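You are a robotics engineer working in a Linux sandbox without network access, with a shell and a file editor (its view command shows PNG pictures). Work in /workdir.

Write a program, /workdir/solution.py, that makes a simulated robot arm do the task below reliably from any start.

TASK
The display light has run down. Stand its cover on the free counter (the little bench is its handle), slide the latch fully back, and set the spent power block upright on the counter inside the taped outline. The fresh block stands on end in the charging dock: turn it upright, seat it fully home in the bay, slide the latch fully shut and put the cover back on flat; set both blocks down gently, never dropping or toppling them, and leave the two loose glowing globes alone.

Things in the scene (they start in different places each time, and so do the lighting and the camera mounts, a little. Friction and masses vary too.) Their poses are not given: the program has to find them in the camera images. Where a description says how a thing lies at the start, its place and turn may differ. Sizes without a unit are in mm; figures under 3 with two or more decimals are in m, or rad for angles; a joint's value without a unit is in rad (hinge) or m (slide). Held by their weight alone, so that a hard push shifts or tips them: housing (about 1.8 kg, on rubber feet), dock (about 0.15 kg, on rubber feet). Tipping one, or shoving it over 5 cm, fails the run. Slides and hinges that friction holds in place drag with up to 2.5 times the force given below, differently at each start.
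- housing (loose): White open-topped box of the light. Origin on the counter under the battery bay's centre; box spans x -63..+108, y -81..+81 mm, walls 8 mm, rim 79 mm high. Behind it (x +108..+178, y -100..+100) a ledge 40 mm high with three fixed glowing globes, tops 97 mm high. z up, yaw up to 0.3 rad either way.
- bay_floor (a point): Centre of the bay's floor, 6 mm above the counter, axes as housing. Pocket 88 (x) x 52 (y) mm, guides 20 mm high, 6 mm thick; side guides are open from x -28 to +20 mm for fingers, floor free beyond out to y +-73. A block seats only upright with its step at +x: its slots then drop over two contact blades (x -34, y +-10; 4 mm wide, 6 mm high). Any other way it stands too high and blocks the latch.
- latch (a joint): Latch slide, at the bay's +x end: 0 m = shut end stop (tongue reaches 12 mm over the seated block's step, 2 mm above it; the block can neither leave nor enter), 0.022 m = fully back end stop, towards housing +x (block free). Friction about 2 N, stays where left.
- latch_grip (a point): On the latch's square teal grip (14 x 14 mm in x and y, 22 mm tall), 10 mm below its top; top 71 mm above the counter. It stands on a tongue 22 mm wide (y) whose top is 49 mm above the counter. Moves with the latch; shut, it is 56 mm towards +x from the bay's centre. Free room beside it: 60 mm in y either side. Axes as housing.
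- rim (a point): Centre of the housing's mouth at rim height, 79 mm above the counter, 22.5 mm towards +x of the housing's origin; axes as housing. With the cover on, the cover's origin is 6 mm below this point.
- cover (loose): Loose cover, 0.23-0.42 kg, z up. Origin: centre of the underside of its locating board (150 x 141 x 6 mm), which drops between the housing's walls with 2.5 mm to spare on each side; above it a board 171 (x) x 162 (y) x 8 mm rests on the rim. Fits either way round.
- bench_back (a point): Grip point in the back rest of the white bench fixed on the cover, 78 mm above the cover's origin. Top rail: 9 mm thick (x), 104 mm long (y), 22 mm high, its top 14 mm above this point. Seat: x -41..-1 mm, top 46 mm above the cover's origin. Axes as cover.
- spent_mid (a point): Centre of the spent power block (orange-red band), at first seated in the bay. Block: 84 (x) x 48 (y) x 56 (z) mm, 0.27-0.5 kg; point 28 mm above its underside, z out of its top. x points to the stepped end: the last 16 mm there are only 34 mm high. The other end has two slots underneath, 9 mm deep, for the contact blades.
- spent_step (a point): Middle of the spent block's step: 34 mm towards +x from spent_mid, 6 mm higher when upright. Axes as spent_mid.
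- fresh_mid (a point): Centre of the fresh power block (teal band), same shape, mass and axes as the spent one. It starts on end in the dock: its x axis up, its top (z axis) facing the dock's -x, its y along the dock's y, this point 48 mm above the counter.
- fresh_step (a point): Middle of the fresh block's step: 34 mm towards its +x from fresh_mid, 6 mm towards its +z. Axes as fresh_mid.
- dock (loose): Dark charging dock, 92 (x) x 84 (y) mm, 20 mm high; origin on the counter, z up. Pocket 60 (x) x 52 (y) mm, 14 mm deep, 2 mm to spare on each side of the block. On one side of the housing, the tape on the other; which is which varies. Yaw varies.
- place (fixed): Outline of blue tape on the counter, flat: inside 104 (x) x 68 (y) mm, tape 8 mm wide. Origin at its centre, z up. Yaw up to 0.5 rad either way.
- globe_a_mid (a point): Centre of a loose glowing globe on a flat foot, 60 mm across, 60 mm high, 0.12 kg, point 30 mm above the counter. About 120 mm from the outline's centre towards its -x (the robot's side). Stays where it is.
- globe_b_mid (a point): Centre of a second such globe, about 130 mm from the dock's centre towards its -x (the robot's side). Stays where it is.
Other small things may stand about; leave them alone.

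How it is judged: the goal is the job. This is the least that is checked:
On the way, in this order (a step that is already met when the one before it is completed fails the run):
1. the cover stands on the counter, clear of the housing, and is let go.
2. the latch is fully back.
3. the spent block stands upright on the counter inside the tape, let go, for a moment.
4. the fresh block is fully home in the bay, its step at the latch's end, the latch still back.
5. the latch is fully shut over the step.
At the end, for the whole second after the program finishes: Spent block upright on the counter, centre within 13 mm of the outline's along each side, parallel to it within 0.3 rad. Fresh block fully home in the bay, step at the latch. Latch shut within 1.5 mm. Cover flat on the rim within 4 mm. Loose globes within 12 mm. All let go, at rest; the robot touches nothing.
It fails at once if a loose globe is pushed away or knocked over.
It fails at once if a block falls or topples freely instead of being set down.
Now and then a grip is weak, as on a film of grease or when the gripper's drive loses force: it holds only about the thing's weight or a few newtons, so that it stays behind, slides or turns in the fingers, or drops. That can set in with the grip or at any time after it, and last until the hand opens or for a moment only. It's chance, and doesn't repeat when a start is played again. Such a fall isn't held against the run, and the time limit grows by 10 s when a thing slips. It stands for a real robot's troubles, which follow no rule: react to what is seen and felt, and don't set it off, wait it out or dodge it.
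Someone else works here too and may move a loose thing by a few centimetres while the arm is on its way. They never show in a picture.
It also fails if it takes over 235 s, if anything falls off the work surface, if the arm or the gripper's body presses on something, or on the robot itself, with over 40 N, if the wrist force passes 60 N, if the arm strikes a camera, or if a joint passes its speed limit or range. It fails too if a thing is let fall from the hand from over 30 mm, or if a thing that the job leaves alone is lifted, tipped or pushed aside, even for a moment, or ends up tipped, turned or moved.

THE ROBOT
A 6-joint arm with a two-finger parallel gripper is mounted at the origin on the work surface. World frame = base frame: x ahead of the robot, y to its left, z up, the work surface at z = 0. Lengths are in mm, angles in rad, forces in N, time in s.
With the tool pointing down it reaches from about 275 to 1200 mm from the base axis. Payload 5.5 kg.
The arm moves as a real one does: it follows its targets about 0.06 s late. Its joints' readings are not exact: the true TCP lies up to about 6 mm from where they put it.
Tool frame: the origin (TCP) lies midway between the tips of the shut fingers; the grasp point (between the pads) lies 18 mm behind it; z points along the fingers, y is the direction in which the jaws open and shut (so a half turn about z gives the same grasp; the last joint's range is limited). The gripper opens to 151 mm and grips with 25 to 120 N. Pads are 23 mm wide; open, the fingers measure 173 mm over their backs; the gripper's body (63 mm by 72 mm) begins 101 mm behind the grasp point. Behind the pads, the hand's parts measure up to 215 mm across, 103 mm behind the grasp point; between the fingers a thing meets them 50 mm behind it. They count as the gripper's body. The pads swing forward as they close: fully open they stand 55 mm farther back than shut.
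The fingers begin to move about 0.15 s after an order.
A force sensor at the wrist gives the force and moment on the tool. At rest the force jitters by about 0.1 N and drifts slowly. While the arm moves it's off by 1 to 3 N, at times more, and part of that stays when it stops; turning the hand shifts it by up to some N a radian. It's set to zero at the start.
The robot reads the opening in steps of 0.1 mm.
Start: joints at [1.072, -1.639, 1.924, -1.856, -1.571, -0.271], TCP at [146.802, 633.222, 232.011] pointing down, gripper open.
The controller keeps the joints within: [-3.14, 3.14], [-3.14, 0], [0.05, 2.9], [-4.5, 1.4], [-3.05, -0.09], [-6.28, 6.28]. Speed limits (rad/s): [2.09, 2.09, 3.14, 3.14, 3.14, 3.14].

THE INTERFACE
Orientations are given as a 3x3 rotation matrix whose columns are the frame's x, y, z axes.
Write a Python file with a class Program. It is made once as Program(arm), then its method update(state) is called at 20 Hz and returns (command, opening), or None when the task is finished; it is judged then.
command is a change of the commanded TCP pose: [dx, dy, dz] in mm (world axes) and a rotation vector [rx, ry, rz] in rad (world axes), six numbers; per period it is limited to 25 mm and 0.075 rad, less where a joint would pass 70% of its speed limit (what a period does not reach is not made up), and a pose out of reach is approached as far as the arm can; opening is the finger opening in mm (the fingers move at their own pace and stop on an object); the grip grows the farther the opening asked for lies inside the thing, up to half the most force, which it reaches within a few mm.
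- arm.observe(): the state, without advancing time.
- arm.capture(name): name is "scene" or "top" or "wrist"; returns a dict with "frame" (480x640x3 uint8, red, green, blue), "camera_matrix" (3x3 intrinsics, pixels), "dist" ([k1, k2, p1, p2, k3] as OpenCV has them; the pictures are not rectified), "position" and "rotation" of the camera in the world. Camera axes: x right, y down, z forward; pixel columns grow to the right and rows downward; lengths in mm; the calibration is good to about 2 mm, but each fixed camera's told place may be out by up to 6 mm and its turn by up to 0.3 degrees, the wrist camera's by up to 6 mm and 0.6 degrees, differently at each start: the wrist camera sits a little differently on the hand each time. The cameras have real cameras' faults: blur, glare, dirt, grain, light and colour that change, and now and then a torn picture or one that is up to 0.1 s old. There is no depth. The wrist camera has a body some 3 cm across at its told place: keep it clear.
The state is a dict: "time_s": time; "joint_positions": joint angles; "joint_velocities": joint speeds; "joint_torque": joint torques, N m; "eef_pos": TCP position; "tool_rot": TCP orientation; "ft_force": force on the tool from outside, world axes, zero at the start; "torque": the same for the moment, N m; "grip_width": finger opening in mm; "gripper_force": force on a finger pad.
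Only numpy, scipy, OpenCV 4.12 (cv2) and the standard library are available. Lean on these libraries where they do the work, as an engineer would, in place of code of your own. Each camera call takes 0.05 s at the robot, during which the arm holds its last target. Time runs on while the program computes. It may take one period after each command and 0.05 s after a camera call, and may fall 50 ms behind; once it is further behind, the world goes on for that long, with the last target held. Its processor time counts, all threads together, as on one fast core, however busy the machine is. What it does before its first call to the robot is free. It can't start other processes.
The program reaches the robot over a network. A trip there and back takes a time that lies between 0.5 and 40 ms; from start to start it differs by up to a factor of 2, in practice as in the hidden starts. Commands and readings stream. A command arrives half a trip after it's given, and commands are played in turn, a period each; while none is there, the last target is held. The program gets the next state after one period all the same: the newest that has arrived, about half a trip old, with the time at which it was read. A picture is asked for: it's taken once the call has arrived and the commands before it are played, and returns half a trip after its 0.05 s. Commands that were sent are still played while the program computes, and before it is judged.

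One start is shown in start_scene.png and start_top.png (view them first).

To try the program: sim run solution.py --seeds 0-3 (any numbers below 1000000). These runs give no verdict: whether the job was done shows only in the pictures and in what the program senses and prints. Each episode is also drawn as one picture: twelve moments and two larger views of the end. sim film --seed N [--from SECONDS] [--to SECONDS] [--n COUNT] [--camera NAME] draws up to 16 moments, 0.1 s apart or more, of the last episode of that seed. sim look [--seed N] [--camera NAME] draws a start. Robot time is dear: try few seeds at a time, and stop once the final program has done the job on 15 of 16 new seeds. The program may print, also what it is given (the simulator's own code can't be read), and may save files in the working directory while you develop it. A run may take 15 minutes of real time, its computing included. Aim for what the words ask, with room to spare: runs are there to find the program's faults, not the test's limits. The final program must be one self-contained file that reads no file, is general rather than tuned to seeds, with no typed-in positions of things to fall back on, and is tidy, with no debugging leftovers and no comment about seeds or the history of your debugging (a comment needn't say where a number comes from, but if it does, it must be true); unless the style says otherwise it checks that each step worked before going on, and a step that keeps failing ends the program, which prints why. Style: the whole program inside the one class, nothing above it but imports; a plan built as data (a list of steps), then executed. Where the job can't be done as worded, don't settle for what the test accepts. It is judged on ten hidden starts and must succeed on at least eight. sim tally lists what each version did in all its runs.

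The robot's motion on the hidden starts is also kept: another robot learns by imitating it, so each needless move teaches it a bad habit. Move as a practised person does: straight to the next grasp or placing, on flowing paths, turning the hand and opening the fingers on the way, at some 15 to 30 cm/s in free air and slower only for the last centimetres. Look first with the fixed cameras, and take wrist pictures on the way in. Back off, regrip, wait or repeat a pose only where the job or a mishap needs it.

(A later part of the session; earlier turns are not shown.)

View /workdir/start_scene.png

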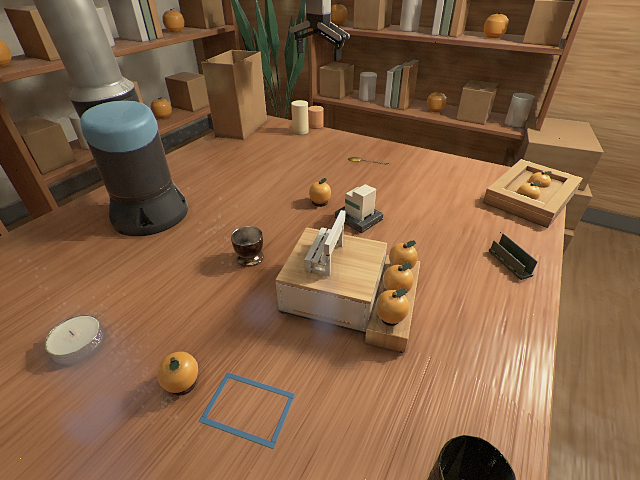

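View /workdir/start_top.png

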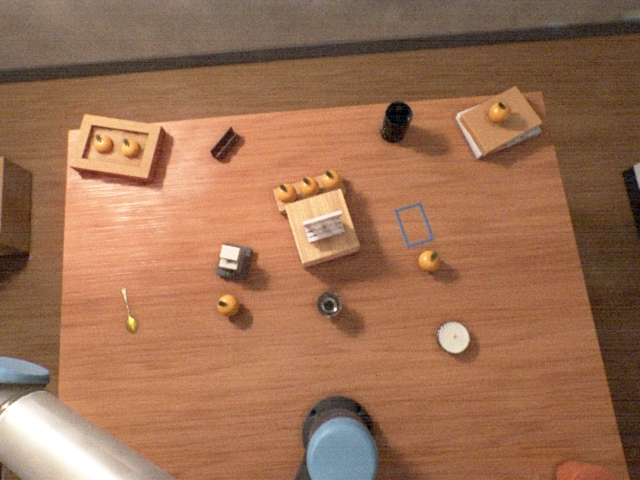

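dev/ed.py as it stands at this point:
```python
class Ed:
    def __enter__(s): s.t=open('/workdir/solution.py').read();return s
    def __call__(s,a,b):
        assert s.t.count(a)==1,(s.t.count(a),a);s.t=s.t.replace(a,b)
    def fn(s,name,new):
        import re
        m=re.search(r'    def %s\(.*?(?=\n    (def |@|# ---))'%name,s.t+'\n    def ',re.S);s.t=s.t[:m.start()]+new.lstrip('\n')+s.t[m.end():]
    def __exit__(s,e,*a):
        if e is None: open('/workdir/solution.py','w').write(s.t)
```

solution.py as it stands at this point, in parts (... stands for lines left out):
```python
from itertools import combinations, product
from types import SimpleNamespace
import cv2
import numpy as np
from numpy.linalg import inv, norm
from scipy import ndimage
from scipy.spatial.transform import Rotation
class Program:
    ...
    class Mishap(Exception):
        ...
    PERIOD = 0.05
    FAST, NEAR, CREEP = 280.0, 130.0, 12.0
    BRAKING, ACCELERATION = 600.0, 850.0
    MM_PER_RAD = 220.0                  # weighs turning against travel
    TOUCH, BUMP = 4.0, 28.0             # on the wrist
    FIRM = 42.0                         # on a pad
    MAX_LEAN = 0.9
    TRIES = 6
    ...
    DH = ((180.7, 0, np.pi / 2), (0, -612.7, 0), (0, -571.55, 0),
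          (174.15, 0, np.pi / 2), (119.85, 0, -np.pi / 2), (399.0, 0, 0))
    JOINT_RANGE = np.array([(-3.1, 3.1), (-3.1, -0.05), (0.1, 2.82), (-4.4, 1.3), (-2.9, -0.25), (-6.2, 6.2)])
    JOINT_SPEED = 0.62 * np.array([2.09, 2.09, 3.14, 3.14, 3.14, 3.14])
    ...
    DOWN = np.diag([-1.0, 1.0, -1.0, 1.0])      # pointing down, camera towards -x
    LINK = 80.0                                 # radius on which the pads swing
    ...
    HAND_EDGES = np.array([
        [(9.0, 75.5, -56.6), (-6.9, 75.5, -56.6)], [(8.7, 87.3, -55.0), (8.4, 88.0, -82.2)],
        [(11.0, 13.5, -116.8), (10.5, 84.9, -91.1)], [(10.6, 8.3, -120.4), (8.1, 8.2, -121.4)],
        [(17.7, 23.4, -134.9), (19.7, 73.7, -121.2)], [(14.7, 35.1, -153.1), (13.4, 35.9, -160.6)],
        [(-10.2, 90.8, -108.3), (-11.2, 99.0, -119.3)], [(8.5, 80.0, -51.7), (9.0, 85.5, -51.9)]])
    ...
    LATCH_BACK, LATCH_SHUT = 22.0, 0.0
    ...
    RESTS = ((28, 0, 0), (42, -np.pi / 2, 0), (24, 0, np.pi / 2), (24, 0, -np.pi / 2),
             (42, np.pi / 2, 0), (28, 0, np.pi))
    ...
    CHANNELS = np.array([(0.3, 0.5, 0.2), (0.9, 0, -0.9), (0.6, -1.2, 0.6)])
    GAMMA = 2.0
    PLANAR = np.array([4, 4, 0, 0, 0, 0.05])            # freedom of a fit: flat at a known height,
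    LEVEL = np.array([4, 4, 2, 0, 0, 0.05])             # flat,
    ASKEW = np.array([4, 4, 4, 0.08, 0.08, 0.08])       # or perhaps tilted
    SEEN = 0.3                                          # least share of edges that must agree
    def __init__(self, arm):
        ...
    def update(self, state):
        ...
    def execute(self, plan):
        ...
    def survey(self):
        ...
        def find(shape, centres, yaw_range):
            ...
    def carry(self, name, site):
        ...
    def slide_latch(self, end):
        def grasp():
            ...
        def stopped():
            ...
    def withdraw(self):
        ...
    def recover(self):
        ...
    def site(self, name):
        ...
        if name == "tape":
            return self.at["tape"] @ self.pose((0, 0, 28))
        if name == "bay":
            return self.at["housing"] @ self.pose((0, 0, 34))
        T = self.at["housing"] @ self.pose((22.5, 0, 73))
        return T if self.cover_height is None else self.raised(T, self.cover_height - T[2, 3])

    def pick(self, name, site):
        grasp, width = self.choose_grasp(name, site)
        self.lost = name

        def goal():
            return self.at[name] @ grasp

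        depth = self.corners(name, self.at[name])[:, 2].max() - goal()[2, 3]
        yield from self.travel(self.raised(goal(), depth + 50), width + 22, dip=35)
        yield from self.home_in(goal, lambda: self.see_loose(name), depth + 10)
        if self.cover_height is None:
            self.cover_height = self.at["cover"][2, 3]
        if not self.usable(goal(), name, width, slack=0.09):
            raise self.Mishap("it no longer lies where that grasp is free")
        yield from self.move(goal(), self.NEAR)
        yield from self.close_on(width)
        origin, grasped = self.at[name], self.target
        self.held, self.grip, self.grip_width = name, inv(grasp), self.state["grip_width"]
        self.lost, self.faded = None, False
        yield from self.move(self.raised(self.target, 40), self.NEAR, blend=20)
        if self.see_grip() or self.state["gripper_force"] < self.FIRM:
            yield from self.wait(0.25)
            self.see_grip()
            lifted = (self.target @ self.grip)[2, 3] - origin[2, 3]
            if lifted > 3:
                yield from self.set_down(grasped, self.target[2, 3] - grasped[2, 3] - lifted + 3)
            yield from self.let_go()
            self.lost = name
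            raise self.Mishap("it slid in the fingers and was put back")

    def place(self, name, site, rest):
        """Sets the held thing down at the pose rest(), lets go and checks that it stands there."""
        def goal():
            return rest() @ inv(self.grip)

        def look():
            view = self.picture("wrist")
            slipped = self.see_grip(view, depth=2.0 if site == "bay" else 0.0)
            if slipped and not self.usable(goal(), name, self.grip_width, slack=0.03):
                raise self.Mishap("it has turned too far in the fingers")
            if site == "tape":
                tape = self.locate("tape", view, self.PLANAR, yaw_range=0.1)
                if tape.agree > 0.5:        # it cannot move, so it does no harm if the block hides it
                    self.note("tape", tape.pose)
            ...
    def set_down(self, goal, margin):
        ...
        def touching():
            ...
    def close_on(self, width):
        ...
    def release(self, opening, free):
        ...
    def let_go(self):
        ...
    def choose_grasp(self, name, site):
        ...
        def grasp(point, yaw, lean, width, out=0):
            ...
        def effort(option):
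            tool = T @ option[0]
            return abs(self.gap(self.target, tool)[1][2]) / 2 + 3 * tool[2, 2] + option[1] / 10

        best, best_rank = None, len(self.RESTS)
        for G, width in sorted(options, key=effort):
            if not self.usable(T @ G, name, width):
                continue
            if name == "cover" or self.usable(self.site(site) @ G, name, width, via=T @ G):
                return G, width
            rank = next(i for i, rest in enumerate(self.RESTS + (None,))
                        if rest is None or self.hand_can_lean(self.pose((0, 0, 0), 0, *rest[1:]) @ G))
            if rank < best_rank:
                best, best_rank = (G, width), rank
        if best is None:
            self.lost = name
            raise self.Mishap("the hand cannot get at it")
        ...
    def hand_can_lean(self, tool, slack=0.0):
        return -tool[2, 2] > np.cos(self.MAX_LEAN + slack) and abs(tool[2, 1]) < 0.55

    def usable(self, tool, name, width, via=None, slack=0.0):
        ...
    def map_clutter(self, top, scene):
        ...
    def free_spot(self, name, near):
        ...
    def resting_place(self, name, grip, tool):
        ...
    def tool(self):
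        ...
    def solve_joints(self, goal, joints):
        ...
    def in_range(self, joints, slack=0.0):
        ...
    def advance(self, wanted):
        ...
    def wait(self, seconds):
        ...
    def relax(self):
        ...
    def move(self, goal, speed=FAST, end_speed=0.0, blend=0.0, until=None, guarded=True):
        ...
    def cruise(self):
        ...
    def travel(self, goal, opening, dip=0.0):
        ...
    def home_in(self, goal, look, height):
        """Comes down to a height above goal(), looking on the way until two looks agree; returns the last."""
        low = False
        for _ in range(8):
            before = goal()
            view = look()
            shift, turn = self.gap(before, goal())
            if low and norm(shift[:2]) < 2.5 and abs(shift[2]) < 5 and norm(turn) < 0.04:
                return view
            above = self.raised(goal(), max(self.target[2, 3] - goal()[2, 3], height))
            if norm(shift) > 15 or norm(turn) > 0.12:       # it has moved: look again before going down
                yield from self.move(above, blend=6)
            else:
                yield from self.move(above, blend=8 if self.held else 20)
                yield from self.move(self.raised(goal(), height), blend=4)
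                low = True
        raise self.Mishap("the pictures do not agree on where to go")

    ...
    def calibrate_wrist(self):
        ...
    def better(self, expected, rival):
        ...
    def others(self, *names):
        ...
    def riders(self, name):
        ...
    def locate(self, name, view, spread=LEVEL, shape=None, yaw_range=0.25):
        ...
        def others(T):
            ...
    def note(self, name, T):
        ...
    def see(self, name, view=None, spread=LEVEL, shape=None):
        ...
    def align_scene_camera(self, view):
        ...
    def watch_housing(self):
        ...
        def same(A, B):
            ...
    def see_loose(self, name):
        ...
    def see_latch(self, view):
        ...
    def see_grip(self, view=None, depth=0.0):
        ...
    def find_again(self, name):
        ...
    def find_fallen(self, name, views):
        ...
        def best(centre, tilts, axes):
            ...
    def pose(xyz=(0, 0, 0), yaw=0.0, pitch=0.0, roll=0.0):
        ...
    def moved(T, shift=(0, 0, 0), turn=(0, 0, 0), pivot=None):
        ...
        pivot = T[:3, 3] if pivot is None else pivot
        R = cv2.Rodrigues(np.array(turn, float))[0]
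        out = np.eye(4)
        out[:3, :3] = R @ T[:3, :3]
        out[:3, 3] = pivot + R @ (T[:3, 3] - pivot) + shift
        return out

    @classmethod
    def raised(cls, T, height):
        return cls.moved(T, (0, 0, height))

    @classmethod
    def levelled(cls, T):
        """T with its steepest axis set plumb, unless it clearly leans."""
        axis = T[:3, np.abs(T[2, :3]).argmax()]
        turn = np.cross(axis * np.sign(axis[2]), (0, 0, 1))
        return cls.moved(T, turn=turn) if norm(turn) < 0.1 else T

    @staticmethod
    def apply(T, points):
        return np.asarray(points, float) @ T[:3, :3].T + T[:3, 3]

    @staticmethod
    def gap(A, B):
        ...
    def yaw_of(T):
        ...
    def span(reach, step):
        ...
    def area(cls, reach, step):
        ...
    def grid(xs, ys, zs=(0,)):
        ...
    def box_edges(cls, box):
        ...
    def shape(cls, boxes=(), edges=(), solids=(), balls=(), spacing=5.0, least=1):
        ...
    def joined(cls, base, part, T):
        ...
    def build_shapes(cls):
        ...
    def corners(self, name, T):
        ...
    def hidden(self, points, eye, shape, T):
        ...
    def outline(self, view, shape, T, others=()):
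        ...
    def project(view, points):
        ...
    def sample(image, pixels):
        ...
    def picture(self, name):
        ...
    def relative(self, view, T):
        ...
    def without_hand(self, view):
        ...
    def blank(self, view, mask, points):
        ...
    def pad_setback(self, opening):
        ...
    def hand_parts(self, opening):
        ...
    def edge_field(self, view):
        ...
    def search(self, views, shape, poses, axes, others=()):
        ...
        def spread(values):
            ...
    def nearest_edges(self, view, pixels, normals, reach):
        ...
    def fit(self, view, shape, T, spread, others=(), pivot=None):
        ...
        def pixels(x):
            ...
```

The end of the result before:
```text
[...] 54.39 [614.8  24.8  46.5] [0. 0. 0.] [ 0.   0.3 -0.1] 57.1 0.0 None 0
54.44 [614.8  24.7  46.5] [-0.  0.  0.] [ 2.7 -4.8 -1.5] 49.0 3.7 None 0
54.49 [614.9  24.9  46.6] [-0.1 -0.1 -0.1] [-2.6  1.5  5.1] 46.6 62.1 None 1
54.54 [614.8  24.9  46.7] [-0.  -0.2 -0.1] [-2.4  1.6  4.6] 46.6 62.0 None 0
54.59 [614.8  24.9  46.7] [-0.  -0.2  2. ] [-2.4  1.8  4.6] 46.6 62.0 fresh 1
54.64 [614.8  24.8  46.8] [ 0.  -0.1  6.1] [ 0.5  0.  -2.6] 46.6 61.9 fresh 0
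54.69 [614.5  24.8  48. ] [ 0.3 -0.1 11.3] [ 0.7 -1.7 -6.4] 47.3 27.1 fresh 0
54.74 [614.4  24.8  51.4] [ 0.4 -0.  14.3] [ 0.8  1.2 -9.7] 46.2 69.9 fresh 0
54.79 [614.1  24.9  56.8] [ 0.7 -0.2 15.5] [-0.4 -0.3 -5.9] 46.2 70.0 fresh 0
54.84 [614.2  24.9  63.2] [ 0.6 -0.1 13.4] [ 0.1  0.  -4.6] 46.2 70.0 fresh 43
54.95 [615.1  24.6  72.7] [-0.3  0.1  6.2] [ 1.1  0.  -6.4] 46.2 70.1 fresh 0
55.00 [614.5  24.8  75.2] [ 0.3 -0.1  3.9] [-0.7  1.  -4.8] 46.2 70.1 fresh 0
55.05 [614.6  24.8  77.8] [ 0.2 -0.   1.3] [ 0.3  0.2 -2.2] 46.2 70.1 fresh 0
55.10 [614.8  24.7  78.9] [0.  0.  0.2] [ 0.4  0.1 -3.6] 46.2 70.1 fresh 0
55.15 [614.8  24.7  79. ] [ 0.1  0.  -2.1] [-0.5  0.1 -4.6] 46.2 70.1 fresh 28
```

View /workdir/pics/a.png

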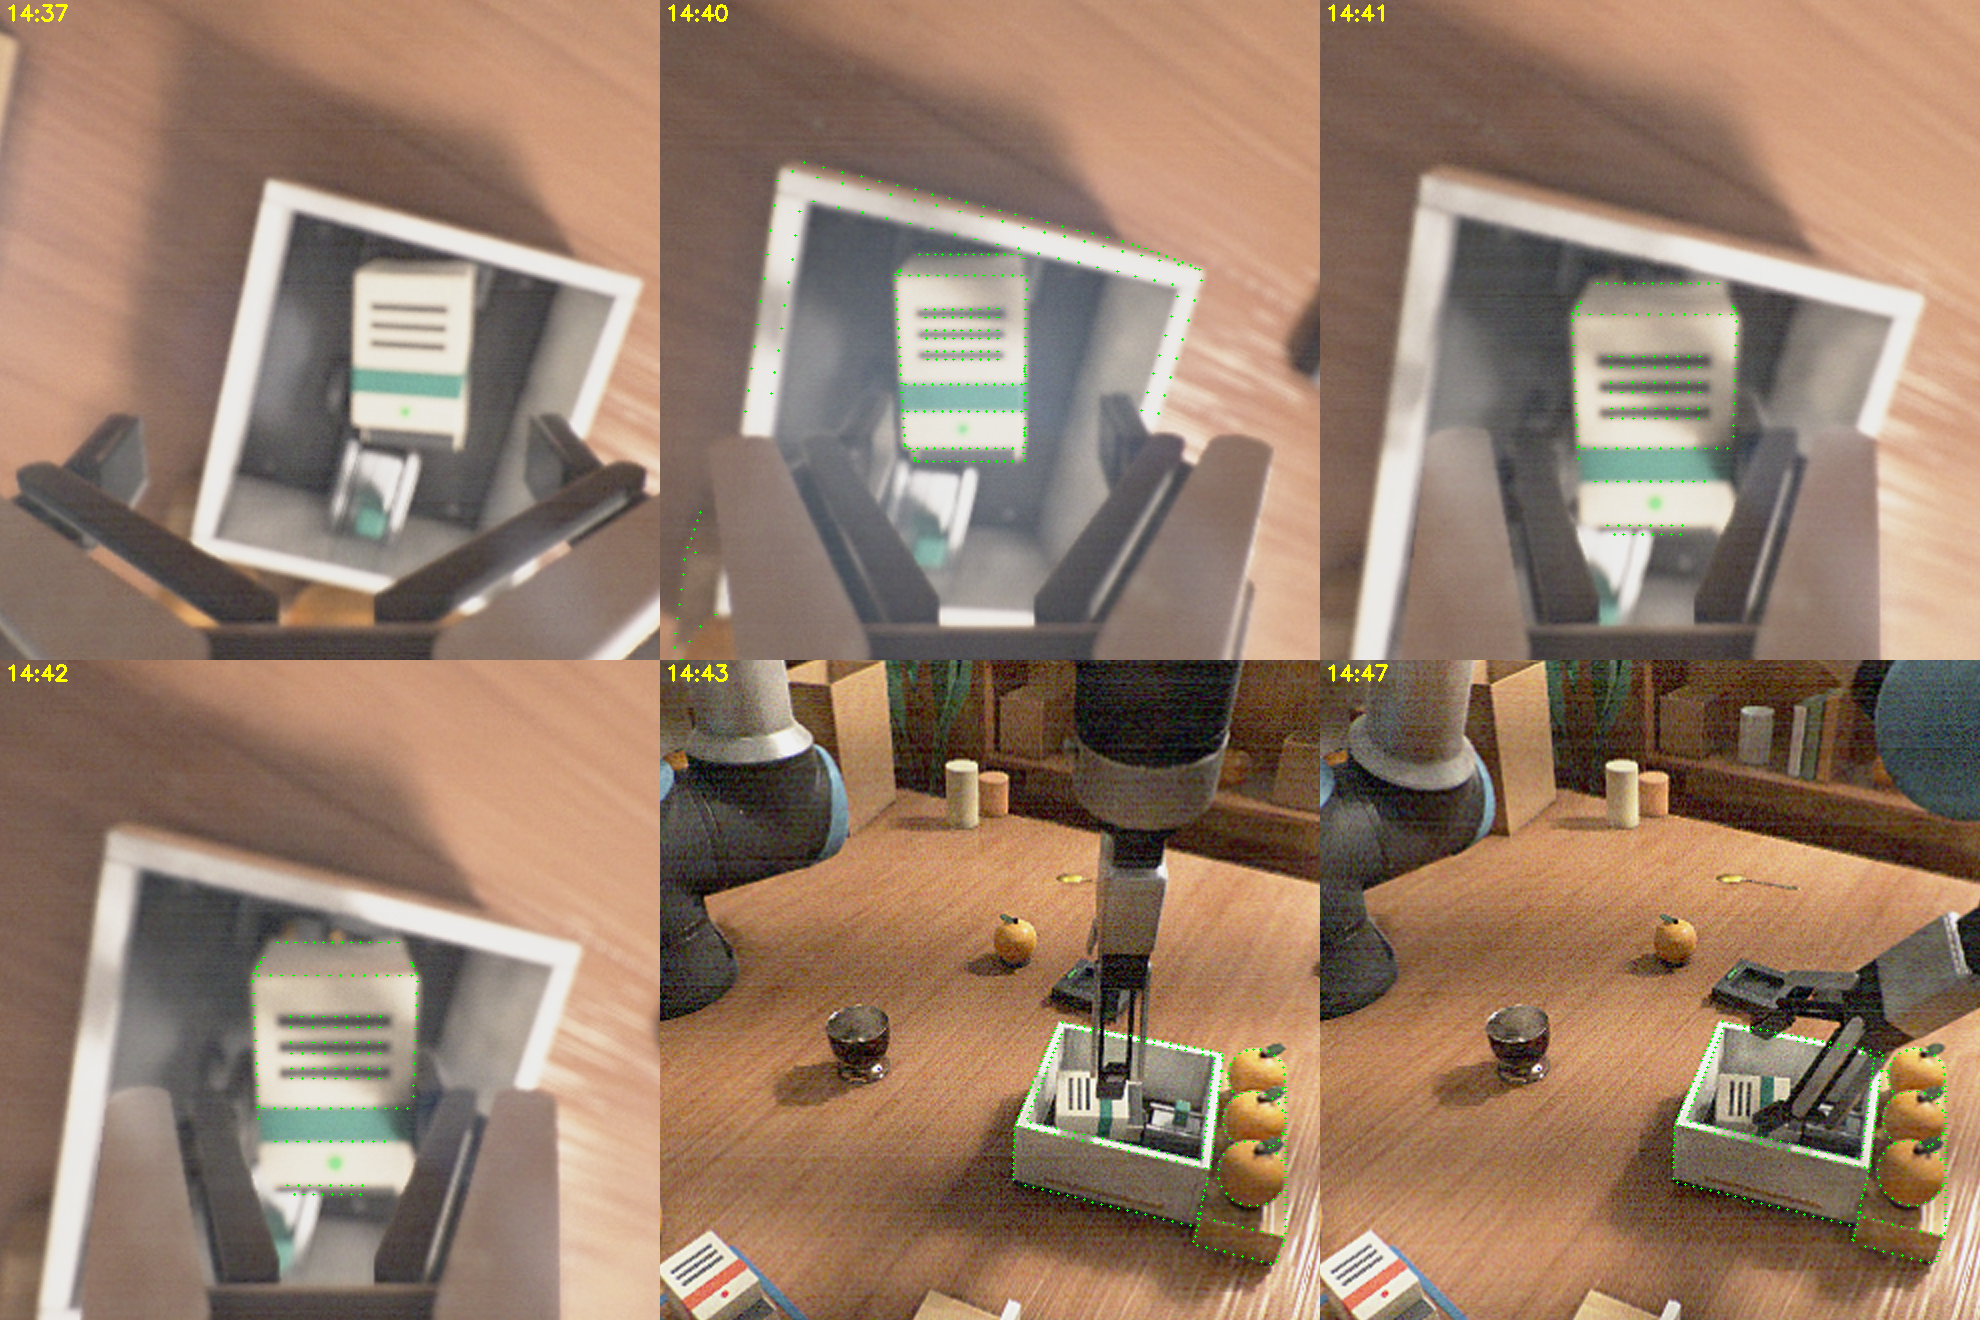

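```bash
cd /workdir/dev; python3 - <<'E'
from ed import Ed
with Ed() as e:
    e.fn('pick','''
    def pick(self, name, site):
        self.lost = name
        grasp, width = self.choose_grasp(name, site)

        def goal():
            return self.at[name] @ grasp

        depth = self.corners(name, self.at[name])[:, 2].max() - goal()[2, 3]
        yield from self.travel(self.over(goal(), depth + 50), width + 22, dip=35)
        yield from self.home_in(goal, lambda: self.see_loose(name), depth + 10)
        if self.cover_height is None:
            self.cover_height = self.at["cover"][2, 3]
        if not self.usable(goal(), name, width, slack=0.09):
            raise self.Mishap("it no longer lies where that grasp is free")
        yield from self.move(goal(), self.NEAR)
        yield from self.close_on(width)
        self.held, self.grip, self.grip_width = name, inv(grasp), self.state["grip_width"]
        self.lost, self.faded = None, False
        yield from self.lift()

    def lift(self):
        """Starts to lift the held thing, and puts it back if the grip does not hold."""
        name, start, grip = self.held, self.target, self.grip
        yield from self.move(self.raised(start, 40), self.NEAR, blend=20)
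        if not self.see_grip() and self.state["gripper_force"] > self.FIRM:
            return
        self.faded = True
        yield from self.wait(0.25)
        sliding = self.see_grip() or self.state["gripper_force"] < self.FIRM
        shift, turn = self.gap(start @ grip, start @ self.grip)
        if not sliding and norm(shift) < 10 and norm(turn) < 0.3:
            return
        if self.target[2, 3] - start[2, 3] + shift[2] > 3:
            yield from self.set_down(start, max(-shift[2], 0) + 3)
        yield from self.let_go()
        self.lost = name
        raise self.Mishap("it slid in the fingers and was put back")
''')
    e("above = self.raised(goal(), max(","above = self.over(goal(), max(")
    e("self.move(self.raised(goal(), height), blend=4)","self.move(self.over(goal(), height), blend=4)")
    e('''    @classmethod
    def levelled''','''    @classmethod
    def over(cls, tool, height):
        """A tool pose raised within the plane of its pads, so that they pass by what is between them."""
        way = (0, 0, 1) - tool[:3, 1] * tool[2, 1]
        return cls.moved(tool, way * height / way[2])

    @classmethod
    def levelled''')
    e("abs(tool[2, 1]) < 0.55","abs(tool[2, 1]) < 0.7")
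    e('''            self.lost = name
            raise self.Mishap("the hand cannot get at it")''','''            raise self.Mishap("the hand cannot get at it")''')
E
sed -n 1,760p ../solution.py
```

```text
from itertools import combinations, product
from types import SimpleNamespace

import cv2
import numpy as np
from numpy.linalg import inv, norm
from scipy import ndimage
from scipy.spatial.transform import Rotation


class Program:
    """Changes the power block of the display light.

    Things are found by laying edge models on the pictures: roughly with the fixed cameras, then
    closely with the wrist camera on the way in. Steps are generators that yield one command per
    period. Poses are 4x4 matrices; units are mm, rad, N and s.
    """

    class Mishap(Exception):
        """A step did not go as it should."""

    # Motion
    PERIOD = 0.05
    FAST, NEAR, CREEP = 280.0, 130.0, 12.0
    BRAKING, ACCELERATION = 600.0, 850.0
    MM_PER_RAD = 220.0                  # weighs turning against travel
    TOUCH, BUMP = 4.0, 28.0             # on the wrist
    FIRM = 42.0                         # on a pad
    MAX_LEAN = 0.9
    TRIES = 6

    # Arm: Denavit-Hartenberg rows (d, a, alpha) up to the TCP. The elbow's range is cut short to
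    # keep the wrist off the upper arm.
    DH = ((180.7, 0, np.pi / 2), (0, -612.7, 0), (0, -571.55, 0),
          (174.15, 0, np.pi / 2), (119.85, 0, -np.pi / 2), (399.0, 0, 0))
    JOINT_RANGE = np.array([(-3.1, 3.1), (-3.1, -0.05), (0.1, 2.82), (-4.4, 1.3), (-2.9, -0.25), (-6.2, 6.2)])
    JOINT_SPEED = 0.62 * np.array([2.09, 2.09, 3.14, 3.14, 3.14, 3.14])

    # Hand
    DOWN = np.diag([-1.0, 1.0, -1.0, 1.0])      # pointing down, camera towards -x
    LINK = 80.0                                 # radius on which the pads swing
    # Edges of one half of the open hand in the tool frame, measured in wrist pictures.
    HAND_EDGES = np.array([
        [(9.0, 75.5, -56.6), (-6.9, 75.5, -56.6)], [(8.7, 87.3, -55.0), (8.4, 88.0, -82.2)],
        [(11.0, 13.5, -116.8), (10.5, 84.9, -91.1)], [(10.6, 8.3, -120.4), (8.1, 8.2, -121.4)],
        [(17.7, 23.4, -134.9), (19.7, 73.7, -121.2)], [(14.7, 35.1, -153.1), (13.4, 35.9, -160.6)],
        [(-10.2, 90.8, -108.3), (-11.2, 99.0, -119.3)], [(8.5, 80.0, -51.7), (9.0, 85.5, -51.9)]])

    # Things
    LATCH_BACK, LATCH_SHUT = 22.0, 0.0
    # Ways a block can rest, the nearest to upright first: (height of its centre, pitch, roll).
    RESTS = ((28, 0, 0), (42, -np.pi / 2, 0), (24, 0, np.pi / 2), (24, 0, -np.pi / 2),
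             (42, np.pi / 2, 0), (28, 0, np.pi))

    # Pictures
    CHANNELS = np.array([(0.3, 0.5, 0.2), (0.9, 0, -0.9), (0.6, -1.2, 0.6)])
    GAMMA = 2.0
    PLANAR = np.array([4, 4, 0, 0, 0, 0.05])            # freedom of a fit: flat at a known height,
    LEVEL = np.array([4, 4, 2, 0, 0, 0.05])             # flat,
    ASKEW = np.array([4, 4, 4, 0.08, 0.08, 0.08])       # or perhaps tilted
    SEEN = 0.3                                          # least share of edges that must agree

    def __init__(self, arm):
        cv2.setNumThreads(1)
        self.shapes = self.build_shapes()
        self.arm = arm
        self.lenses = {}
        self.mount = self.told_mount = self.scene_pose = None
        self.at = {}                    # where each thing is believed to be
        self.latch = self.LATCH_SHUT
        self.cover_height = None        # of the cover's origin when it is on, as the arm measures
        self.clutter = None
        self.held = self.grip = self.grip_width = None
        self.faded = False              # whether the present grip has ever lost force
        self.lost = None                # the thing to find again after a mishap
        self.state = arm.observe()
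        self.target = self.tool()
        self.joints = np.array(self.state["joint_positions"])
        self.velocity = np.zeros(6)
        self.opening = 151.0
        plan = [
            ("look over the counter", self.survey, ()),
            ("stand the cover on the counter", self.carry, ("cover", "counter")),
            ("slide the latch back", self.slide_latch, (self.LATCH_BACK,)),
            ("set the spent block inside the tape", self.carry, ("spent", "tape")),
            ("seat the fresh block in the bay", self.carry, ("fresh", "bay")),
            ("slide the latch shut", self.slide_latch, (self.LATCH_SHUT,)),
            ("put the cover back", self.carry, ("cover", "rim")),
            ("withdraw", self.withdraw, ()),
        ]
        self.commands = self.execute(plan)

    def update(self, state):
        self.state = state
        return next(self.commands, None)

    def execute(self, plan):
        for title, step, arguments in plan:
            for attempt in range(self.TRIES):
                try:
                    if attempt:
                        yield from self.recover()
                    yield from step(*arguments)
                    break
                except self.Mishap as why:
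                    print(f"{self.state['time_s']:.1f} s, {title}: {why}")
            else:
                print(f"Giving up: could not {title} in {self.TRIES} tries.")
                return
        print(f"Done after {self.state['time_s']:.1f} s.")

    # --------------------------------------------------------------------- steps

    def survey(self):
        """Finds everything roughly with the fixed cameras and calibrates the wrist camera."""
        self.calibrate_wrist()
        views = [self.picture("top"), self.picture("scene")]

        def find(shape, centres, yaw_range):
            poses = [self.pose(c, yaw) for c in centres for yaw in self.span(yaw_range, 0.1)]
            _, T = self.search(views, shape, poses, self.area(180, 6))[0]
            poses = [self.moved(T, turn=(0, 0, yaw)) for yaw in self.span(0.08, 0.04)]
            score, T = self.search(views, shape, poses, self.area(12, 3))[0]
            if score < 0.17:
                raise self.Mishap("the fixed cameras do not show everything")
            return T

        housing = find(self.shapes["covered"], [(600, 0, 0)], 0.3)
        sides = [housing[:3, 3] + (-70, y, 0) for y in (-300, 300)]
        dock, tape = find(self.shapes["docked"], sides, 0.6), find(self.shapes["tape"], sides, 0.5)
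        self.at = {"housing": housing, "dock": dock, "tape": tape,
                   "fresh": dock @ self.pose((0, 0, 48), pitch=-np.pi / 2),
                   "globe_a": tape @ self.pose((-120, 0, 0)), "globe_b": dock @ self.pose((-130, 0, 0))}
        for name in ("globe_a", "globe_b"):
            _, self.at[name] = self.search(views, self.shapes[name], [self.at[name]], self.area(27, 3))[0]
        self.at["cover"], self.at["spent"] = self.site("rim"), self.site("bay")
        self.clutter = self.map_clutter(*views)
        yield from self.wait(self.PERIOD)

    def carry(self, name, site):
        """Takes a thing to a site; a block that no one grasp gets there is set down on the way."""
        for _ in range(4):
            if not self.held:
                yield from self.pick(name, site)
            direct = name == "cover" or self.usable(self.site(site) @ inv(self.grip), name, self.grip_width)
            if direct and site != "counter":
                yield from self.place(name, site, lambda: self.site(site))
            else:
                rest = self.resting_place(name, self.grip, self.target)
                if rest is None:
                    raise self.Mishap("there is no room on the counter")
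                yield from self.place(name, "counter", lambda: rest)
            if direct:
                return
        raise self.Mishap(f"the {name} block does not come upright")

    def slide_latch(self, end):
        def grasp():
            return self.at["housing"] @ self.pose((56 + self.latch, 0, 54)) @ self.DOWN

        yield from self.travel(self.raised(grasp(), 50), 36, dip=15)
        self.see_latch((yield from self.home_in(grasp, lambda: self.see("housing"), 24)))
        yield from self.move(grasp(), self.NEAR)
        yield from self.close_on(14)
        way = self.at["housing"][:3, 0] * (1 if end == self.LATCH_BACK else -1)
        start, stroke, drag = self.target, abs(end - self.latch), []

        def stopped():
            # The housing gives way under little more than the latch's own drag.
            drag.append(-self.state["ft_force"] @ way)
            due = (self.state["eef_pos"] - start[:3, 3]) @ way > stroke - 1.5
            return drag[-1] > 16 or (due and drag[-1] > np.median(drag) + 3)

        yield from self.move(self.moved(start, way * stroke), 45, self.CREEP, until=stopped)
        yield from self.move(self.moved(start, way * (stroke + 3)), self.CREEP, until=stopped)
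        yield from self.relax()
        slid = self.latch + self.gap(start, self.target)[0] @ self.at["housing"][:3, 0]
        self.latch = end if abs(slid - self.latch) > stroke - 1.5 else slid
        yield from self.release(70 if end == self.LATCH_BACK else 31, 14)
        scene = self.picture("scene")
        yield from self.move(self.raised(self.target, 26), self.NEAR, blend=14)
        self.see_latch(self.see("housing"))
        self.align_scene_camera(scene)
        if self.latch != end:
            raise self.Mishap(f"the latch stands at {self.latch:.1f} mm")

    def withdraw(self):
        yield from self.move(self.raised(self.target, 45))

    def recover(self):
        """Gets the hand clear after a mishap and finds again what was lost."""
        if not self.at:
            return
        yield from self.wait(0.4)
        self.target = self.tool()
        if not self.held:
            width = self.state["grip_width"]
            yield from self.release(min(width + 20, 110), min(width + 10, 100))
        yield from self.move(self.raised(self.target, 20), self.NEAR, blend=8, guarded=False)
        self.watch_housing()
        if self.lost:
            yield from self.find_again(self.lost)
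            self.lost = None

    # ---------------------------------------------------------- picking, placing

    def site(self, name):
        """The pose that a thing has when it stands at the named site."""
        if name == "tape":
            return self.at["tape"] @ self.pose((0, 0, 28))
        if name == "bay":
            return self.at["housing"] @ self.pose((0, 0, 34))
        T = self.at["housing"] @ self.pose((22.5, 0, 73))
        return T if self.cover_height is None else self.raised(T, self.cover_height - T[2, 3])

    def pick(self, name, site):
        self.lost = name
        grasp, width = self.choose_grasp(name, site)

        def goal():
            return self.at[name] @ grasp

        depth = self.corners(name, self.at[name])[:, 2].max() - goal()[2, 3]
        yield from self.travel(self.over(goal(), depth + 50), width + 22, dip=35)
        yield from self.home_in(goal, lambda: self.see_loose(name), depth + 10)
        if self.cover_height is None:
            self.cover_height = self.at["cover"][2, 3]
        if not self.usable(goal(), name, width, slack=0.09):
            raise self.Mishap("it no longer lies where that grasp is free")
        yield from self.move(goal(), self.NEAR)
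        yield from self.close_on(width)
        self.held, self.grip, self.grip_width = name, inv(grasp), self.state["grip_width"]
        self.lost, self.faded = None, False
        yield from self.lift()

    def lift(self):
        """Starts to lift the held thing, and puts it back if the grip does not hold."""
        name, start, grip = self.held, self.target, self.grip
        yield from self.move(self.raised(start, 40), self.NEAR, blend=20)
        if not self.see_grip() and self.state["gripper_force"] > self.FIRM:
            return
        self.faded = True
        yield from self.wait(0.25)
        sliding = self.see_grip() or self.state["gripper_force"] < self.FIRM
        shift, turn = self.gap(start @ grip, start @ self.grip)
        if not sliding and norm(shift) < 10 and norm(turn) < 0.3:
            return
        if self.target[2, 3] - start[2, 3] + shift[2] > 3:
            yield from self.set_down(start, max(-shift[2], 0) + 3)
        yield from self.let_go()
        self.lost = name
        raise self.Mishap("it slid in the fingers and was put back")

    def place(self, name, site, rest):
        """Sets the held thing down at the pose rest(), lets go and checks that it stands there."""
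        def goal():
            return rest() @ inv(self.grip)

        def look():
            view = self.picture("wrist")
            slipped = self.see_grip(view, depth=2.0 if site == "bay" else 0.0)
            if slipped and not self.usable(goal(), name, self.grip_width, slack=0.03):
                raise self.Mishap("it has turned too far in the fingers")
            if site == "tape":
                tape = self.locate("tape", view, self.PLANAR, yaw_range=0.1)
                if tape.agree > 0.5:        # it cannot move, so it does no harm if the block hides it
                    self.note("tape", tape.pose)
            elif site == "bay":
                self.see("housing", view)
            elif site == "rim":
                self.watch_housing()

        entry = {"bay": 20, "rim": 6}.get(site, 0)      # how deep it goes between its guides
        underside = self.corners(name, rest())[:, 2].min()
        yield from self.travel(self.raised(goal(), self.cruise() - underside), self.opening)
        yield from self.home_in(goal, look, entry + 22)
        for dx, dy in [(0, 0), (1, 0), (-1, 0), (0, 1), (0, -1), (1, 1), (-1, 1), (-1, -1), (1, -1)]:
            aim = self.moved(goal(), rest()[:3, :3] @ (2.5 * dx, 2.5 * dy, 0))
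            short = yield from self.set_down(aim, entry + 4)
            if not entry or short < 0.55 * entry:
                break
            yield from self.move(self.raised(self.target, 5), self.NEAR)
            look()
        else:
            raise self.Mishap(f"it catches {short:.1f} mm above its seat")
        yield from self.let_go()
        self.lost, put = name, self.at[name]
        self.see(name, spread=self.ASKEW)
        shift, turn = self.gap(rest(), self.at[name])
        if norm(shift[:2]) > (30 if site == "counter" else 7) or shift[2] > (4.5 if site == "rim" else 9) or norm(turn) > 0.15:
            raise self.Mishap(f"it stands {norm(shift):.1f} mm and {norm(turn):.2f} rad from its place")
        self.at[name], self.lost = self.raised(put, -short), None

    def set_down(self, goal, margin):
        """Lowers the held thing until it touches, and returns how far above the goal that was."""
        yield from self.move(self.raised(goal, margin), self.NEAR, self.CREEP)
        felt = []

        def touching():
            felt.append(self.state["ft_force"][2])
            return felt[-1] > min(np.median(felt[-20:]), 0) + self.TOUCH

        if not (yield from self.move(self.raised(goal, -12), self.CREEP, until=touching)):
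            raise self.Mishap("nothing is felt beneath it")
        yield from self.relax()
        return self.target[2, 3] - goal[2, 3]

    def close_on(self, width):
        self.opening = max(width - 14, 0)
        widths = []
        while len(widths) < 7 or (np.ptp(widths[-3:]) > 0.3 and len(widths) < 40):
< truncated lines 312-483 >
...ing
        self.target = self.moved(self.target, step[:3], step[3:])
        yield step, self.opening
        if self.held:
            self.at[self.held] = self.tool() @ self.grip
            self.faded |= self.state["gripper_force"] < self.FIRM
            if self.state["grip_width"] < self.grip_width - 4:
                self.lost, self.held = self.held, None
                raise self.Mishap("it slipped out of the fingers")

    def wait(self, seconds):
        for _ in range(round(seconds / self.PERIOD)):
            yield from self.advance(np.zeros(6))

    def relax(self):
        """Takes the target back to where a contact has stopped the hand."""
        back = self.state["eef_pos"] - self.target[:3, 3]
        self.target, self.velocity = self.moved(self.target, back), np.zeros(6)
        yield np.r_[back, 0, 0, 0], self.opening

    def move(self, goal, speed=FAST, end_speed=0.0, blend=0.0, until=None, guarded=True):
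        """Heads for a pose, handing over to the next move within blend of it. True if until() stopped it."""
        while True:
            if until and until():
                return True
            if guarded and norm(self.state["ft_force"]) > self.BUMP:
                yield from self.relax()
                raise self.Mishap("the hand ran into something")
            shift, turn = self.gap(self.target, goal)
            left = max(norm(shift), norm(turn) * self.MM_PER_RAD)
            if left <= max(blend, end_speed * self.PERIOD, 0.1):
                return False
            lag = self.BRAKING * self.PERIOD / 2
            pace = min(speed, np.sqrt((end_speed + lag) ** 2 + 2 * self.BRAKING * left) - lag, left / self.PERIOD)
            yield from self.advance(np.r_[shift, turn * self.MM_PER_RAD] * pace / left)

    def cruise(self):
        """Height of the lowest moving point between places; the cover overhangs the ledge's globes."""
        return self.at["housing"][2, 3] + (120 if self.held == "cover" else 106)

    def travel(self, goal, opening, dip=0.0):
        """Rises clear of things and sweeps to a pose. A hop within the housing may end dip lower."""
        ends = self.apply(inv(self.at["housing"]), [self.target[:3, 3], goal[:3, 3]])
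        if not self.held and np.all(np.abs(ends[:, :2] - (22.5, 0)) < (65, 25)):
            goal, height = self.raised(goal, -dip), 85
        else:
            height = self.cruise()
        lowest = self.target[2, 3]
        if self.held:
            lowest = self.corners(self.held, self.target @ self.grip)[:, 2].min()
        if lowest < height - 10:
            yield from self.move(self.raised(self.target, height + 10 - lowest), blend=28)
        self.opening = opening
        yield from self.move(goal, blend=18)

    def home_in(self, goal, look, height):
        """Comes down to a height above goal(), looking on the way until two looks agree; returns the last."""
        low = False
        for _ in range(8):
            before = goal()
            view = look()
            shift, turn = self.gap(before, goal())
            if low and norm(shift[:2]) < 2.5 and abs(shift[2]) < 5 and norm(turn) < 0.04:
                return view
            above = self.over(goal(), max(self.target[2, 3] - goal()[2, 3], height))
            if norm(shift) > 15 or norm(turn) > 0.12:       # it has moved: look again before going down
                yield from self.move(above, blend=6)
            else:
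                yield from self.move(above, blend=8 if self.held else 20)
                yield from self.move(self.over(goal(), height), blend=4)
                low = True
        raise self.Mishap("the pictures do not agree on where to go")

    # -------------------------------------------------------------------- seeing

    def calibrate_wrist(self):
        """Finds how the wrist camera really sits from where it sees the open hand."""
        self.mount = None
        view = self.picture("wrist")
        view.pose = self.told_mount = inv(self.tool()) @ view.pose
        hand = self.shapes["hand"]
        _, T = self.search([view], hand, [np.eye(4)], [self.span(8, 1)] * 3)[0]
        fit = self.fit(view, hand, T, np.repeat((4, 0.008), 3), pivot=view.pose[:3, 3])
        if fit.agree < 0.55:
            raise self.Mishap("the wrist camera does not show the hand")
        self.mount = inv(fit.pose) @ self.told_mount

    def better(self, expected, rival):
        """The fit from the expected pose, unless its rival is clearly better."""
        return rival if rival.agree > self.SEEN and rival.support > expected.support + 0.5 else expected

    def others(self, *names):
        return [(self.shapes[name], T) for name, T in self.at.items() if name not in names]

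    def riders(self, name):
        """The things that lie in or on the named one, and so move with it."""
        centre, reach = {"housing": ((22.5, 0), (80, 75)), "dock": ((0, 0), (6, 6))}.get(name, (0, 0))
        return [n for n in ("cover", "spent", "fresh") if n != self.held
                and np.all(np.abs((inv(self.at[name]) @ self.at[n])[:2, 3] - centre) < reach)]

    def locate(self, name, view, spread=LEVEL, shape=None, yaw_range=0.25):
        """Fits a thing where it is believed to be, or nearby in case someone has moved it."""
        old, bare = self.at[name], self.without_hand(view)
        model = self.shapes[shape or name]

        def others(T):
            if name != "housing":
                return [(self.shapes["housing"], self.at["housing"])]
            return [(self.shapes[n], T @ inv(old) @ self.at[n]) for n in self.riders(name) if not shape]

        fit = self.fit(bare, model, old, spread, others(old))
        whole = SimpleNamespace(**{**vars(bare), "clear": np.full_like(bare.clear, 255)})
        area = self.area(15 if name == "tape" else 57, 3)
        poses = [self.moved(old, turn=(0, 0, yaw)) for yaw in self.span(0.1 if fit.agree > 0.55 else yaw_range, 0.05)]
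        found = self.search([whole], model, poses, area, others(old))[:1 if fit.agree > 0.55 else 8]
        rival = max((self.fit(bare, model, T, spread, others(T)) for _, T in found), key=lambda f: f.support)
        return self.better(fit, self.fit(bare, model, rival.pose, spread, others(rival.pose)))

    def note(self, name, T):
        """Records a thing's pose and moves what it carries along with it."""
        change = T @ inv(self.at[name])
        for n in {name, *self.riders(name)}:
            self.at[n] = change @ self.at[n]
        if name == "housing":       # the best measure of the counter's height
            for n in ("dock", "tape"):
                self.note(n, self.raised(self.at[n], T[2, 3] - self.at[n][2, 3]))

    def see(self, name, view=None, spread=LEVEL, shape=None):
        """Updates a thing's pose from a wrist picture, which it returns."""
        for yaw_range, enough in ((0.25, 0.45), (0.35, 0.4), (0.35, 0.35), (0.6, self.SEEN)):
            view = view or self.picture("wrist")
            fit = self.locate(name, view, spread, shape, yaw_range)
            if name == "housing" and (fit.agree < 0.45 or norm(self.gap(self.at[name], fit.pose)[0]) > 5):
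                if self.watch_housing():
                    fit = self.locate(name, view, spread, shape, yaw_range)
            if fit.agree > enough:
                self.note(name, fit.pose)
                return view
            view = None
        raise self.Mishap(f"the wrist camera does not find the {name}")

    def align_scene_camera(self, view):
        """Makes the scene camera agree with the wrist camera on where the housing stands."""
        fit = self.locate("housing", view)
        if fit.agree > 0.45 and norm(self.gap(fit.pose, self.at["housing"])[0]) < 20:
            self.scene_pose = self.at["housing"] @ inv(fit.pose) @ view.pose

    def watch_housing(self):
        """Follows the housing with the scene camera, which sees under the hand; True if it has moved."""
        def same(A, B):
            shift, turn = self.gap(A, B)
            return norm(shift) < 2 and norm(turn) < 0.02

        seen = self.at["housing"]
        for _ in range(0 if self.scene_pose is None else 3):
            fit = self.locate("housing", self.picture("scene"), self.PLANAR)
            if fit.agree > 0.45 and same(fit.pose, self.at["housing"]):
                break
            if fit.agree > 0.45 and same(fit.pose, seen):       # a move counts once two pictures show it
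                self.note("housing", fit.pose)
                return True
            seen = fit.pose
        return False

    def see_loose(self, name):
        """Looks at a thing about to be picked, and first at what it lies in or on."""
        view = None
        if name in self.riders("housing"):
            view = self.see("housing", shape="covered" if self.cover_height is None else None)
        elif name in self.riders("dock") and self.at[name][2, 0] > 0.95:
            view = self.see("dock", shape="docked", spread=self.LEVEL * (1, 1, 0.3, 1, 1, 1))
        self.see(name, view, self.LEVEL if name == "cover" else self.PLANAR)

    def see_latch(self, view):
        """Reads the latch's position from where the teal of its grip's top ends."""
        xs = np.arange(52, 96, 0.5)
        strip = self.apply(self.at["housing"], self.grid(xs, self.span(4, 1), [71]))
        red, green, _ = self.sample(view.light, self.project(view, strip).reshape(len(xs), -1, 2)).mean(1).T
        fading = -ndimage.gaussian_filter1d((green - red) / (green + red + 1e-4), 3, order=1)
        if fading.max() > 0.01:
            seen = xs[fading.argmax()] - 62
            self.latch = next((end for end in (self.LATCH_SHUT, self.LATCH_BACK) if abs(seen - end) < 2.2),
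                              np.clip(seen, self.LATCH_SHUT, self.LATCH_BACK))

    def see_grip(self, view=None, depth=0.0):
        """Updates where the held thing lies in the hand, and returns whether it has slipped."""
        view = view or self.picture("wrist")
        view, shape = self.relative(view, view.tool), self.shapes[self.held]
        pads = np.array([0, 0, -20])
        fit = self.fit(view, shape, self.grip, np.array([1.5, 0.3, depth, 0, 0, 0.002]), pivot=pads)
        turns = self.span(0.3 if fit.agree > 0.6 else 1.5, 0.1)
        poses = [self.moved(self.grip, turn=(0, a, 0), pivot=pads) for a in turns]
        found = self.search([view], shape, poses, (self.span(24, 1.5), [0], self.span(18, 3) + 9))
        rivals = [self.fit(view, shape, T, np.array([3, 0.3, 3, 0, 0.08, 0.002]), pivot=pads)
                  for _, T in [*found[:3], (None, fit.pose)]]
        best = self.better(fit, max(rivals, key=lambda f: f.support))
        shift, turn = self.gap(self.grip, best.pose)
        slip = max(norm(shift), 50 * norm(turn))
        # The picture alone is good to a few mm, so a small slip counts only if the grip was felt to fade.
        slipped = slip > 3 if self.faded else slip > 8 and best.support > fit.support + 1.2
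        self.grip = best.pose if slipped else fit.pose
        return slipped

    def find_again(self, name):
        """Finds a thing that has slipped: where it was last, or else from above, however it lies."""
        last = self.at[name]
        fit = self.fit(self.picture("wrist"), self.shapes[name], last, self.ASKEW, self.others(name))
        if fit.agree < 0.7 or fit.support < 5.5:
            above = self.pose((*last[:2, 3], 210 if name == "cover" else 140), self.yaw_of(self.target))
            yield from self.travel(above @ self.DOWN, 120)
            yield from self.wait(0.5)
            fit = self.find_fallen(name, [self.picture("wrist"), self.picture("scene")])
            if fit.agree < 0.45:
                raise self.Mishap("it is nowhere to be seen")
        T = self.levelled(fit.pose)
        self.at[name] = T
        if name != "cover":         # one picture tells a block's distance only roughly
            base = self.at["housing"][2, 3] + (6 if name in self.riders("housing") + self.riders("dock") else 0)
            hover = self.corners(name, T)[:, 2].min() - base
            self.at[name] = self.raised(T, -hover if abs(hover) < 7 else 0)

    def find_fallen(self, name, views):
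        """The best fit near the thing's last place: lying flat or, failing that, propped on something."""
        shape, last, others = self.shapes[name], self.at[name], self.others(name)
        for view in views:          # edges that belong to other things are no evidence
            field = self.edge_field(view)
            for other, T in others:
                for pixel in self.project(view, self.outline(view, other, T, others)[0]) * view.scale:
                    cv2.circle(field, np.int32(pixel.round()).tolist(), 2, (0, 0), -1)
        if name == "cover":
            rests, yaws, lifts = [(0, 0, 0)], self.yaw_of(last) + self.span(0.9, 0.1), np.arange(0, 100, 12)
        else:
            rests, yaws, lifts = self.RESTS, np.arange(32) * np.pi / 16, np.arange(2, 30, 12)

        def best(centre, tilts, axes):
            poses = [self.pose((*centre, self.at["housing"][2, 3] + height), yaw, *tilt) @ self.pose(pitch=p, roll=r)
                     for (height, p, r), yaw, tilt in product(rests, yaws, tilts)]
            found = self.search(views, shape, poses, axes)
            fits = [self.fit(views[0], shape, T, 2 * self.ASKEW, others) for _, T in found[:40]]
            return max((self.fit(views[0], shape, f.pose, self.ASKEW, others) for f in fits), key=lambda f: f.support)

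        flat = best(last[:2, 3], [(0, 0)], (*self.area(120, 5)[:2], lifts))
        if flat.agree > 0.7 and flat.support > 5.5:
            return flat
        tilts = [tilt for tilt in product(self.span(0.66, 0.22), repeat=2) if name == "cover" or 0 in tilt]
        return self.better(flat, best(flat.pose[:2, 3], tilts, (*self.area(45 if name == "cover" else 25, 5)[:2], lifts)))

    # ------------------------------------------------------------------ geometry

    @staticmethod
    def pose(xyz=(0, 0, 0), yaw=0.0, pitch=0.0, roll=0.0):
        T = np.eye(4)
        T[:3, :3] = Rotation.from_euler("ZYX", [yaw, pitch, roll]).as_matrix()
        T[:3, 3] = xyz
        return T

    @staticmethod
    def moved(T, shift=(0, 0, 0), turn=(0, 0, 0), pivot=None):
        """T turned about a pivot (its own origin by default), then shifted; world axes."""
        pivot = T[:3, 3] if pivot is None else pivot
        R = cv2.Rodrigues(np.array(turn, float))[0]
        out = np.eye(4)
        out[:3, :3] = R @ T[:3, :3]
        out[:3, 3] = pivot + R @ (T[:3, 3] - pivot) + shift
        return out

    @classmethod
    def raised(cls, T, height):
        return cls.moved(T, (0, 0, height))

    @classmethod
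    def over(cls, tool, height):
        """A tool pose raised within the plane of its pads, so that they pass by what is between them."""
        way = (0, 0, 1) - tool[:3, 1] * tool[2, 1]
        return cls.moved(tool, way * height / way[2])

    @classmethod
    def levelled(cls, T):
```

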